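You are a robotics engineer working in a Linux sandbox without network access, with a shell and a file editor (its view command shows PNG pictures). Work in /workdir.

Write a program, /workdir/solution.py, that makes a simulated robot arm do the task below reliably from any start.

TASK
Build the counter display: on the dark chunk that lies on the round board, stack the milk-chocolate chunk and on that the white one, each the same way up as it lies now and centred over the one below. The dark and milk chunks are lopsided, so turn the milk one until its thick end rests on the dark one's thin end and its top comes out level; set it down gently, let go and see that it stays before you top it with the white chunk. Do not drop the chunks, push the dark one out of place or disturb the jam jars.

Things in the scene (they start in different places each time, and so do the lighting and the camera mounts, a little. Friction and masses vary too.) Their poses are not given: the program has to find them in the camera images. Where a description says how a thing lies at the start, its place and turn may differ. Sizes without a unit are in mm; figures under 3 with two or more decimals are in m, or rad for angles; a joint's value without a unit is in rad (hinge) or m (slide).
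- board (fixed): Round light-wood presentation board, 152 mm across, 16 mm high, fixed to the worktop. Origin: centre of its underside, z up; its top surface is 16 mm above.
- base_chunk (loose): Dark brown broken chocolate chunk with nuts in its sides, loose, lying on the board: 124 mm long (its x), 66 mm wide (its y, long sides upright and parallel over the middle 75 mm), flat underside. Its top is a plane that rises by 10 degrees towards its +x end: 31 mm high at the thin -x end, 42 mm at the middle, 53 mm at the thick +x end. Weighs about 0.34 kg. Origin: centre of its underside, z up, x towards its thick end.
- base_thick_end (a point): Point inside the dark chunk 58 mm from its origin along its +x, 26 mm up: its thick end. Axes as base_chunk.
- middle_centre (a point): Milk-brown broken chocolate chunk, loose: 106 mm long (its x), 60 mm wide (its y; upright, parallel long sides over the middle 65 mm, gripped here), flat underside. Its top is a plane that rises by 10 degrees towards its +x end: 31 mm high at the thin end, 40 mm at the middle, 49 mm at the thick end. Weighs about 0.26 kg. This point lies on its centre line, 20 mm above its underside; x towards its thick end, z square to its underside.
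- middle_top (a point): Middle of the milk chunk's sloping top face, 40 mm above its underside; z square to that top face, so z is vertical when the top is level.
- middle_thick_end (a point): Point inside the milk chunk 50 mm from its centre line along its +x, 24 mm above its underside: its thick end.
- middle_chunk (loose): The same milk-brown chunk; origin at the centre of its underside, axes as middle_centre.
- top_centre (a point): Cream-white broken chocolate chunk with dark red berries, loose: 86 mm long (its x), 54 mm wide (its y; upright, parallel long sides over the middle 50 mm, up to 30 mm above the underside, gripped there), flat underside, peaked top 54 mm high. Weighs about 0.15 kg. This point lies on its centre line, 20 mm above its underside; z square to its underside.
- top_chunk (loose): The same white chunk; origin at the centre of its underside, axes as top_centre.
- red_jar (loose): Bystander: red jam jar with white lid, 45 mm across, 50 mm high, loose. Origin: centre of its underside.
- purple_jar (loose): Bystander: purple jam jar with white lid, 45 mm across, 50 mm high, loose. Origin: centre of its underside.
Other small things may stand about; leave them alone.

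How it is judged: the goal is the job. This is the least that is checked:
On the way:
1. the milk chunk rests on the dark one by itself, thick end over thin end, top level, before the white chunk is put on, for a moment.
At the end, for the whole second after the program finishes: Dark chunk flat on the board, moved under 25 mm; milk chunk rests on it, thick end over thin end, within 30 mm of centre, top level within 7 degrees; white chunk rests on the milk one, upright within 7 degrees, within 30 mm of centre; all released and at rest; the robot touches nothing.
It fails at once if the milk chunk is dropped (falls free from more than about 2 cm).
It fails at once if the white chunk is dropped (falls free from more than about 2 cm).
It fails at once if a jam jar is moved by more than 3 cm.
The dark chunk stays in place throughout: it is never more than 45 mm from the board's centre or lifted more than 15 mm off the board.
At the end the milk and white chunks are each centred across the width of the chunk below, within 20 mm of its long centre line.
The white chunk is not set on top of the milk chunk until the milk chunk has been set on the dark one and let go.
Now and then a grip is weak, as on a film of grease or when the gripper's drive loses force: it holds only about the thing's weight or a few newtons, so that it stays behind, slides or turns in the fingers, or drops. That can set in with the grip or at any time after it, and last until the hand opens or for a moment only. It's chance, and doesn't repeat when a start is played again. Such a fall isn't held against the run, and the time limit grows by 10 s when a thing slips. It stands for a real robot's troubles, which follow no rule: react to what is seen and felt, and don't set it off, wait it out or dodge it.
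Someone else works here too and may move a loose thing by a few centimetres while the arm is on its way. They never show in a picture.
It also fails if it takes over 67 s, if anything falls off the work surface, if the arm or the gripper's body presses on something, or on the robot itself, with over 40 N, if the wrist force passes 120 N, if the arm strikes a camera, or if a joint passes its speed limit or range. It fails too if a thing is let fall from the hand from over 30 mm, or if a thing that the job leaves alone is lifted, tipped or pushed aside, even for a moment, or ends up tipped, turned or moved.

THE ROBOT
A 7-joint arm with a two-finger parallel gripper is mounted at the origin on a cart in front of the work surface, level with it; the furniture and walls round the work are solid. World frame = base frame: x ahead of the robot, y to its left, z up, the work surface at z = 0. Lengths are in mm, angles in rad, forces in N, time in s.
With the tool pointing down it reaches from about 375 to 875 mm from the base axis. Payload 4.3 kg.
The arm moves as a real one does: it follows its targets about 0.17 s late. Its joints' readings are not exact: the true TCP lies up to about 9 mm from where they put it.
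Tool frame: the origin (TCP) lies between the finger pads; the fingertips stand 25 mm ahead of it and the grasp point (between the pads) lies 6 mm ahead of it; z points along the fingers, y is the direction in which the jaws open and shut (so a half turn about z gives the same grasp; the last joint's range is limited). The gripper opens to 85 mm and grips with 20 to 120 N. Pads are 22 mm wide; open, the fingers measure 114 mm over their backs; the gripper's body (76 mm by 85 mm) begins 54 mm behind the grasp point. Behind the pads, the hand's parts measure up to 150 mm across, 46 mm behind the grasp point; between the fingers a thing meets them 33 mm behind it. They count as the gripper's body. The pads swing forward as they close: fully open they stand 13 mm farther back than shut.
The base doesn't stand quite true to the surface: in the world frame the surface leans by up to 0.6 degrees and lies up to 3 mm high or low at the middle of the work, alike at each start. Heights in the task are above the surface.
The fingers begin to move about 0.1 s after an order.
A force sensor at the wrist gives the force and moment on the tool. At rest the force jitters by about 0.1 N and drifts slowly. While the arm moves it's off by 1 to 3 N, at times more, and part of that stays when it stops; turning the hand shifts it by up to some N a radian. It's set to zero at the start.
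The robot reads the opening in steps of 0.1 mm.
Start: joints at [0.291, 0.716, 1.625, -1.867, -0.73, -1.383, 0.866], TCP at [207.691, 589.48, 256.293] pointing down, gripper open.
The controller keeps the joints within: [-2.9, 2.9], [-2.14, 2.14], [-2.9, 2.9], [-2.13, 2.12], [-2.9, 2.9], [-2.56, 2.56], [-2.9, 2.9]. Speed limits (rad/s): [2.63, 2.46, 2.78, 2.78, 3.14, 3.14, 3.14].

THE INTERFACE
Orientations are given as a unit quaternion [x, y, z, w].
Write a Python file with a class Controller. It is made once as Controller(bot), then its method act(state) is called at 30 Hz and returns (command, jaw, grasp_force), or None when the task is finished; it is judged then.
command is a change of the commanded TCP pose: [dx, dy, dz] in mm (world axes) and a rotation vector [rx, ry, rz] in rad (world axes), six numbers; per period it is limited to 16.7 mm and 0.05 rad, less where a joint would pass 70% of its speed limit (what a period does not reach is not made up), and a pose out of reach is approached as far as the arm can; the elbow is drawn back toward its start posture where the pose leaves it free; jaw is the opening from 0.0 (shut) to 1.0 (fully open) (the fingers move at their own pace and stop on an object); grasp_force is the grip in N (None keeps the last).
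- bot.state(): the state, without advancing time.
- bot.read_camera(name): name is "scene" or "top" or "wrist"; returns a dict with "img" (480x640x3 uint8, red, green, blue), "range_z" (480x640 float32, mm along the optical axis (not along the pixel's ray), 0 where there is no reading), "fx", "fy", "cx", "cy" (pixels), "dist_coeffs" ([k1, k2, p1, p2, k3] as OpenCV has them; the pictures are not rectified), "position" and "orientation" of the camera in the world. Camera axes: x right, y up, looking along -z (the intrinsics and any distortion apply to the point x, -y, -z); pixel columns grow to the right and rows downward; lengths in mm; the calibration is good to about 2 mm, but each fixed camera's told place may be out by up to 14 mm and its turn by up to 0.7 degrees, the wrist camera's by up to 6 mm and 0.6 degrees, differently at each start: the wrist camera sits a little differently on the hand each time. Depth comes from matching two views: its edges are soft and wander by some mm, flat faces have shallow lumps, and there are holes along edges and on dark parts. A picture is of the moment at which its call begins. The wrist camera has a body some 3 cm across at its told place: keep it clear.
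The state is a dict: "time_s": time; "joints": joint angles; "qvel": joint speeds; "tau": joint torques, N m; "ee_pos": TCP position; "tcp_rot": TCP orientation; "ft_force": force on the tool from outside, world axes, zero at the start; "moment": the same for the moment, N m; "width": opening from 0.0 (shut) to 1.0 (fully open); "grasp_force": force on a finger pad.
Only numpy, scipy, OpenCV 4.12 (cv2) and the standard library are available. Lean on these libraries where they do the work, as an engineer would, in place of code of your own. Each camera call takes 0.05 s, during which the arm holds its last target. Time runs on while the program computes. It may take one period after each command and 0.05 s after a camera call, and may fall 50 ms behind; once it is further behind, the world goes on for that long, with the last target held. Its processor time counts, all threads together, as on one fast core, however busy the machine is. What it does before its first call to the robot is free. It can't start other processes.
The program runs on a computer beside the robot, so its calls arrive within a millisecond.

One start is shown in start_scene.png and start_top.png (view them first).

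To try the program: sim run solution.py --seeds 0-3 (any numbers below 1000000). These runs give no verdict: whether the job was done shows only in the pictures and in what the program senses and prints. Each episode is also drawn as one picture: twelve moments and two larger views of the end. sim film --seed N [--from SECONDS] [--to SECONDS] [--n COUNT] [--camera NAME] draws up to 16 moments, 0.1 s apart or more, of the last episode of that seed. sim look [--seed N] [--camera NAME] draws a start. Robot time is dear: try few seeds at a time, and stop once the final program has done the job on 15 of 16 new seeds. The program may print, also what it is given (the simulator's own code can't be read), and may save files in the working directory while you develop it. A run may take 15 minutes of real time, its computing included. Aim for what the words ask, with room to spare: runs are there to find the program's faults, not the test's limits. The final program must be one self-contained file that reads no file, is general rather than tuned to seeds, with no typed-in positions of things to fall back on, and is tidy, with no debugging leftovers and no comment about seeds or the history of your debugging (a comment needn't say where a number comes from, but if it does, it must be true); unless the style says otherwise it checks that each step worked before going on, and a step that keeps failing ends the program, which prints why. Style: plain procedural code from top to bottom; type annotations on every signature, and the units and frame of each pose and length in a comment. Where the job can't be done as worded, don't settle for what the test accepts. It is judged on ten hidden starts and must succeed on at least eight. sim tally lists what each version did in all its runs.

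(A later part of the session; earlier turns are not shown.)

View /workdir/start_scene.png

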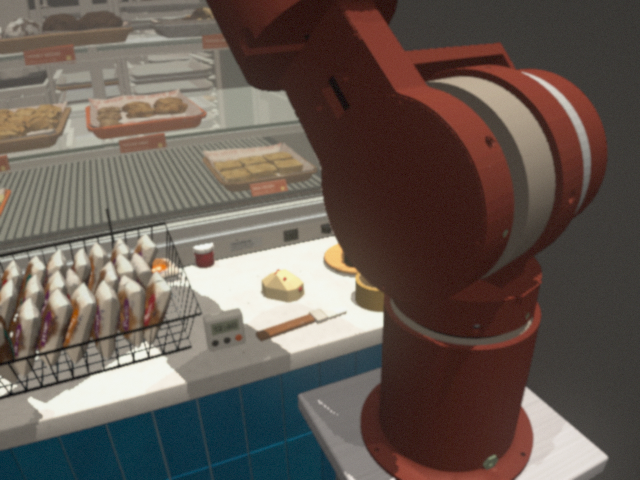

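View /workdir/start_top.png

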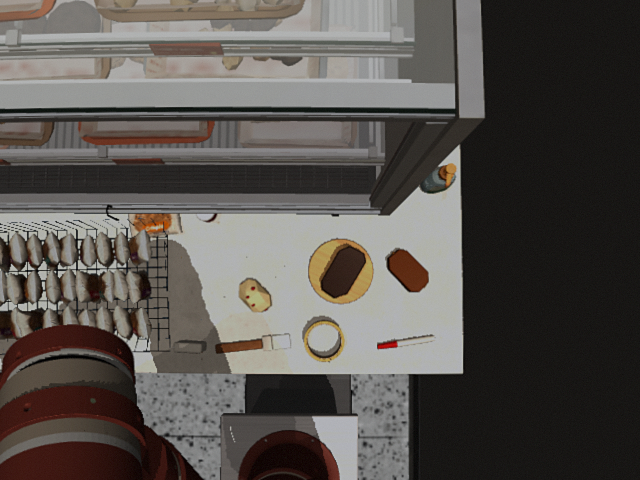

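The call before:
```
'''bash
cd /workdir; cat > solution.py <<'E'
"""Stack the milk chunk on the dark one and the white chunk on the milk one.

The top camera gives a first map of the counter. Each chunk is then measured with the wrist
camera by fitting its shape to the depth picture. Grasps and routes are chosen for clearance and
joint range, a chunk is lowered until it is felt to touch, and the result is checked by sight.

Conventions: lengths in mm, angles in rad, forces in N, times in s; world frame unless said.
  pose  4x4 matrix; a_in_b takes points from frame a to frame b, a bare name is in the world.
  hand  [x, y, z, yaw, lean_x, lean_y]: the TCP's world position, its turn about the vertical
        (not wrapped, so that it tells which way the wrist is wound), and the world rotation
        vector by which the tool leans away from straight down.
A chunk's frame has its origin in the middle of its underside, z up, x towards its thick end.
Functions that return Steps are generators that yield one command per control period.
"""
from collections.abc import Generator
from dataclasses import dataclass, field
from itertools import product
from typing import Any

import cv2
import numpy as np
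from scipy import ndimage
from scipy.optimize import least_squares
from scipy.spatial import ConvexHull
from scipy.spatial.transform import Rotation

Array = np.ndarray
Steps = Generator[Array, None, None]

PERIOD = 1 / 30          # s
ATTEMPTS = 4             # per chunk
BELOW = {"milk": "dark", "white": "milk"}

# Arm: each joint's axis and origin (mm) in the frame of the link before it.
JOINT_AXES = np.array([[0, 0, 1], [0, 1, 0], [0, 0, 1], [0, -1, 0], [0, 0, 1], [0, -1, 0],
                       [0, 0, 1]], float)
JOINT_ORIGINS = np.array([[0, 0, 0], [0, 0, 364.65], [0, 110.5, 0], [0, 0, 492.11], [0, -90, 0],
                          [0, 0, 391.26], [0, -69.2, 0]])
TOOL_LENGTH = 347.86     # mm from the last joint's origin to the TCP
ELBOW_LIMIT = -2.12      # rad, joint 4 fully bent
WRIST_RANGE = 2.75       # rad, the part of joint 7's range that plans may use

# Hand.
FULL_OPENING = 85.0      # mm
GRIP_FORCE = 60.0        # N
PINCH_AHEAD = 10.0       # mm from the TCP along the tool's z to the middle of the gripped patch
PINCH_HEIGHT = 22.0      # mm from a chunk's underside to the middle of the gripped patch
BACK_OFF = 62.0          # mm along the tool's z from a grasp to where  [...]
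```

View /workdir/p1.png

```text
   [take_shot 0.029]
   [levelled_top_shot 0.168]
   [search 0.028]
dark [529.7 -73.3  15.6] yaw -58.9 tilt 0.1 0.9348837209302325
   [search 0.024]
milk [511.7 118.8  -1.4] yaw -75.0 tilt 0.0 0.949685534591195
   [search 0.009]
white [ 464.4 -227.3   -2.9] yaw -179.7 tilt 0.0 0.9186991869918699
   [map_from_above 0.029]
   [clearance_field 0.091]
   [plan_view 0.092]
[509.71 -28.33 185.61  -1.     0.     0.  ]
   [plan_transfer 0.130]
[512.3  116.73  30.55  -1.31  -0.08  -0.02] [525.66 -66.66  88.7    2.11  -0.08  -0.05] 85.0 21.984573364257812 [ 2.2   0.   31.97]
   [plan_transfer 0.139]
[ 466.19 -227.28   28.97    0.01   -0.      0.18] [510.74 122.49  70.25  -1.31   0.01   0.  ] 84.0 18.155487060546875 [-1.79  0.   31.84]
   [plan_route 0.067]
2.608772181318073
0 dark [544.1 -87.9   5.5] yaw -49.8 tilt 0.2 0.51 | [544.3 -88.2   5.7] yaw -50.2 tilt 0.0 0.51 | [544.2 -87.9   5.5] yaw -50.4 tilt 0.6 0.51
0 milk [519.5 112.3  -8.7] yaw -78.0 tilt 0.1 1.0 | [521.3 108.9  -8. ] yaw -79.4 tilt 0.0 0.99 | [519.4 112.3  -8.7] yaw -77.8 tilt 0.1 1.0
1 dark [538.6 -92.1   7.1] yaw -47.1 tilt 0.4 0.97 | [539.2 -92.7   7.2] yaw -46.3 tilt 0.0 0.98 | [538.7 -92.1   7.1] yaw -47.4 tilt 0.6 0.97
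1 milk [511.1 104.6  -6.7] yaw -73.7 tilt 0.2 0.5 | [505.5 102.2  -6.8] yaw -58.6 tilt 0.0 0.52 | [511.6 105.   -6.5] yaw -74.5 tilt 0.8 0.5
1 white [ 476.  -246.3  -10.2] yaw 179.1 tilt 0.3 0.6 | [ 476.  -246.4  -10.1] yaw -0.7 tilt 0.0 0.61 | [ 476.2 -246.2  -10.2] yaw 178.6 tilt 1.4 0.59
2 dark [536.  -89.8   7.5] yaw -47.5 tilt 0.4 0.78 | [536.2 -89.9   7.5] yaw -47.2 tilt 0.0 0.78 | [536.1 -89.9   7.5] yaw -47.5 tilt 0.4 0.78
2 white [ 474.5 -245.    -9. ] yaw -179.1 tilt 0.4 0.61 | [ 474.4 -245.1   -9. ] yaw -178.7 tilt 0.0 0.58 | [ 474.6 -244.8   -9. ] yaw -179.5 tilt 1.3 0.51
3 dark [540.5 -95.4   7.6] yaw -46.9 tilt 0.2 0.08 | [540.2 -95.2   7.2] yaw -47.2 tilt 0.0 0.08 | [540.1 -95.3   7.8] yaw -46.9 tilt 0.7 0.08
3 white [ 473.9 -243.2  -11.1] yaw -178.0 tilt 0.5 0.65 | [ 473.7 -243.5  -11.2] yaw -179.3 tilt 0.0 0.63 | [ 473.6 -241.9  -11.1] yaw 179.4 tilt 4.5 0.71
4 dark [541.9 -90.2   7.2] yaw -48.9 tilt 0.7 0.69 | [540.4 -89.4   6.8] yaw -49.5 tilt 0.0 0.68 | [542.  -90.    7.2] yaw -49.2 tilt 0.9 0.69
4 white [ 478.1 -240.3  -11.2] yaw -177.7 tilt 0.5 0.81 | [ 478.1 -240.5  -11.3] yaw -177.5 tilt 0.0 0.82 | [ 477.8 -239.2  -11.1] yaw -179.9 tilt 4.4 0.86
5 dark [541.3 -85.    6.6] yaw -50.6 tilt 0.6 0.92 | [541.6 -84.4   6.5] yaw -47.9 tilt 0.0 0.94 | [541.3 -85.    6.6] yaw -50.6 tilt 0.6 0.92
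5 milk [514.9 111.5  -8. ] yaw -78.0 tilt 0.1 0.16 | [515.4 111.6  -8. ] yaw -79.3 tilt 0.0 0.17 | [514.7 111.7  -7.7] yaw -77.7 tilt 0.4 0.16
6 dark [541.3 -85.    6.6] yaw -50.6 tilt 0.6 0.0 | [526.2  93.1  -4.6] yaw -76.8 tilt 0.1 0.07 | [541.3 -85.    6.6] yaw -50.6 tilt 0.6 0.0
6 milk [521.3 110.8  -6.4] yaw -78.8 tilt 0.5 1.0 | [521.4 110.8  -6.4] yaw -79.0 tilt 0.0 1.0 | [521.4 110.8  -6.4] yaw -79.2 tilt 0.6 1.0
7 dark [536.5 -86.4   6.7] yaw -50.5 tilt 0.6 0.7 | [536.9 -86.3   6.7] yaw -48.7 tilt 0.0 0.67 | [536.5 -86.4   6.7] yaw -50.4 tilt 0.7 0.7
7 milk [515.5 108.5  -8. ] yaw -78.0 tilt 0.4 1.0 | [515.  109.6  -8.2] yaw -79.0 tilt 0.0 1.0 | [515.2 109.8  -8.3] yaw -80.1 tilt 0.8 1.0
7 white [ 473.4 -241.4   -9.3] yaw -178.4 tilt 0.3 0.16 | [ 473.6 -241.5   -9.2] yaw -178.4 tilt 0.0 0.16 | [ 473.7 -243.5   -8.7] yaw -178.3 tilt 4.5 0.2
   [take_shot 0.016]
   [levelled_top_shot 0.135]
   [search 0.017]
dark [468.2 -69.3  16.5] yaw -11.6 tilt 0.0 0.8046511627906977
   [search 0.019]
milk [ 490.2 -242.2   -0.4] yaw -79.0 tilt 0.1 0.9433962264150944
   [search 0.115]
white [614.6 360.2  -3.6] yaw -141.5 tilt 0.0 0.04065040650406504
   [map_from_above 0.028]
   [clearance_field 0.080]
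   [plan_view 0.078]
[498.22 -24.33 186.45  -1.8    0.     0.  ]
   [plan_transfer 0.136]
[ 487.78 -229.55   31.18   -1.38   -0.29   -0.06] [475.36 -70.77  91.78   2.94   0.02   0.12] 85.0 31.029983520507812 [-12.96   0.    31.55]
   [plan_transfer 0.141]
[600.65 349.17  28.23   3.81   0.11  -0.14] [ 500.85 -250.07   73.63   -0.86   -0.03    0.09] 70.0 -30.090330123901367 [17.79  0.   31.84]
   [plan_route 0.070]
2.4948185243203156
0 milk [ 490.2 -242.2   -0.4] yaw -79.0 tilt 0.1 0.0 | [628.7 292.2  -1.8] yaw -19.6 tilt 0.0 0.19 | [ 490.2 -242.2   -0.4] yaw -79.0 tilt 0.1 0.0
0 white [602.8 344.1 -14.4] yaw -101.8 tilt 0.2 -0.06 | [631.9 109.8   0.6] yaw 21.2 tilt 0.0 0.14 | [599.4 338.3 -12.8] yaw -92.8 tilt 8.3 -0.03
1 milk [ 490.2 -242.2   -0.4] yaw -79.0 tilt 0.1 0.0 | [611.9 357.3  -0.2] yaw 62.2 tilt 0.0 0.13 | [ 490.2 -242.2   -0.4] yaw -79.0 tilt 0.1 0.0
1 white [614.6 360.2  -3.6] yaw -141.5 tilt 0.0 0.0 | [631.4 105.    2.1] yaw -160.0 tilt 0.0 0.13 | [614.6 360.2  -3.6] yaw -141.5 tilt 0.0 0.0
2 milk [ 490.2 -242.2   -0.4] yaw -79.0 tilt 0.1 0.0 | [584.3 353.2  -0.2] yaw 93.3 tilt 0.0 0.08 | [ 490.2 -242.2   -0.4] yaw -79.0 tilt 0.1 0.0
2 white [594.1 331.7  -9.2] yaw -145.0 tilt 0.4 -0.2 | [630.9 106.2   0.9] yaw 20.6 tilt 0.0 0.15 | [603.4 325.7  -6.3] yaw -117.6 tilt 20.2 -0.24
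```

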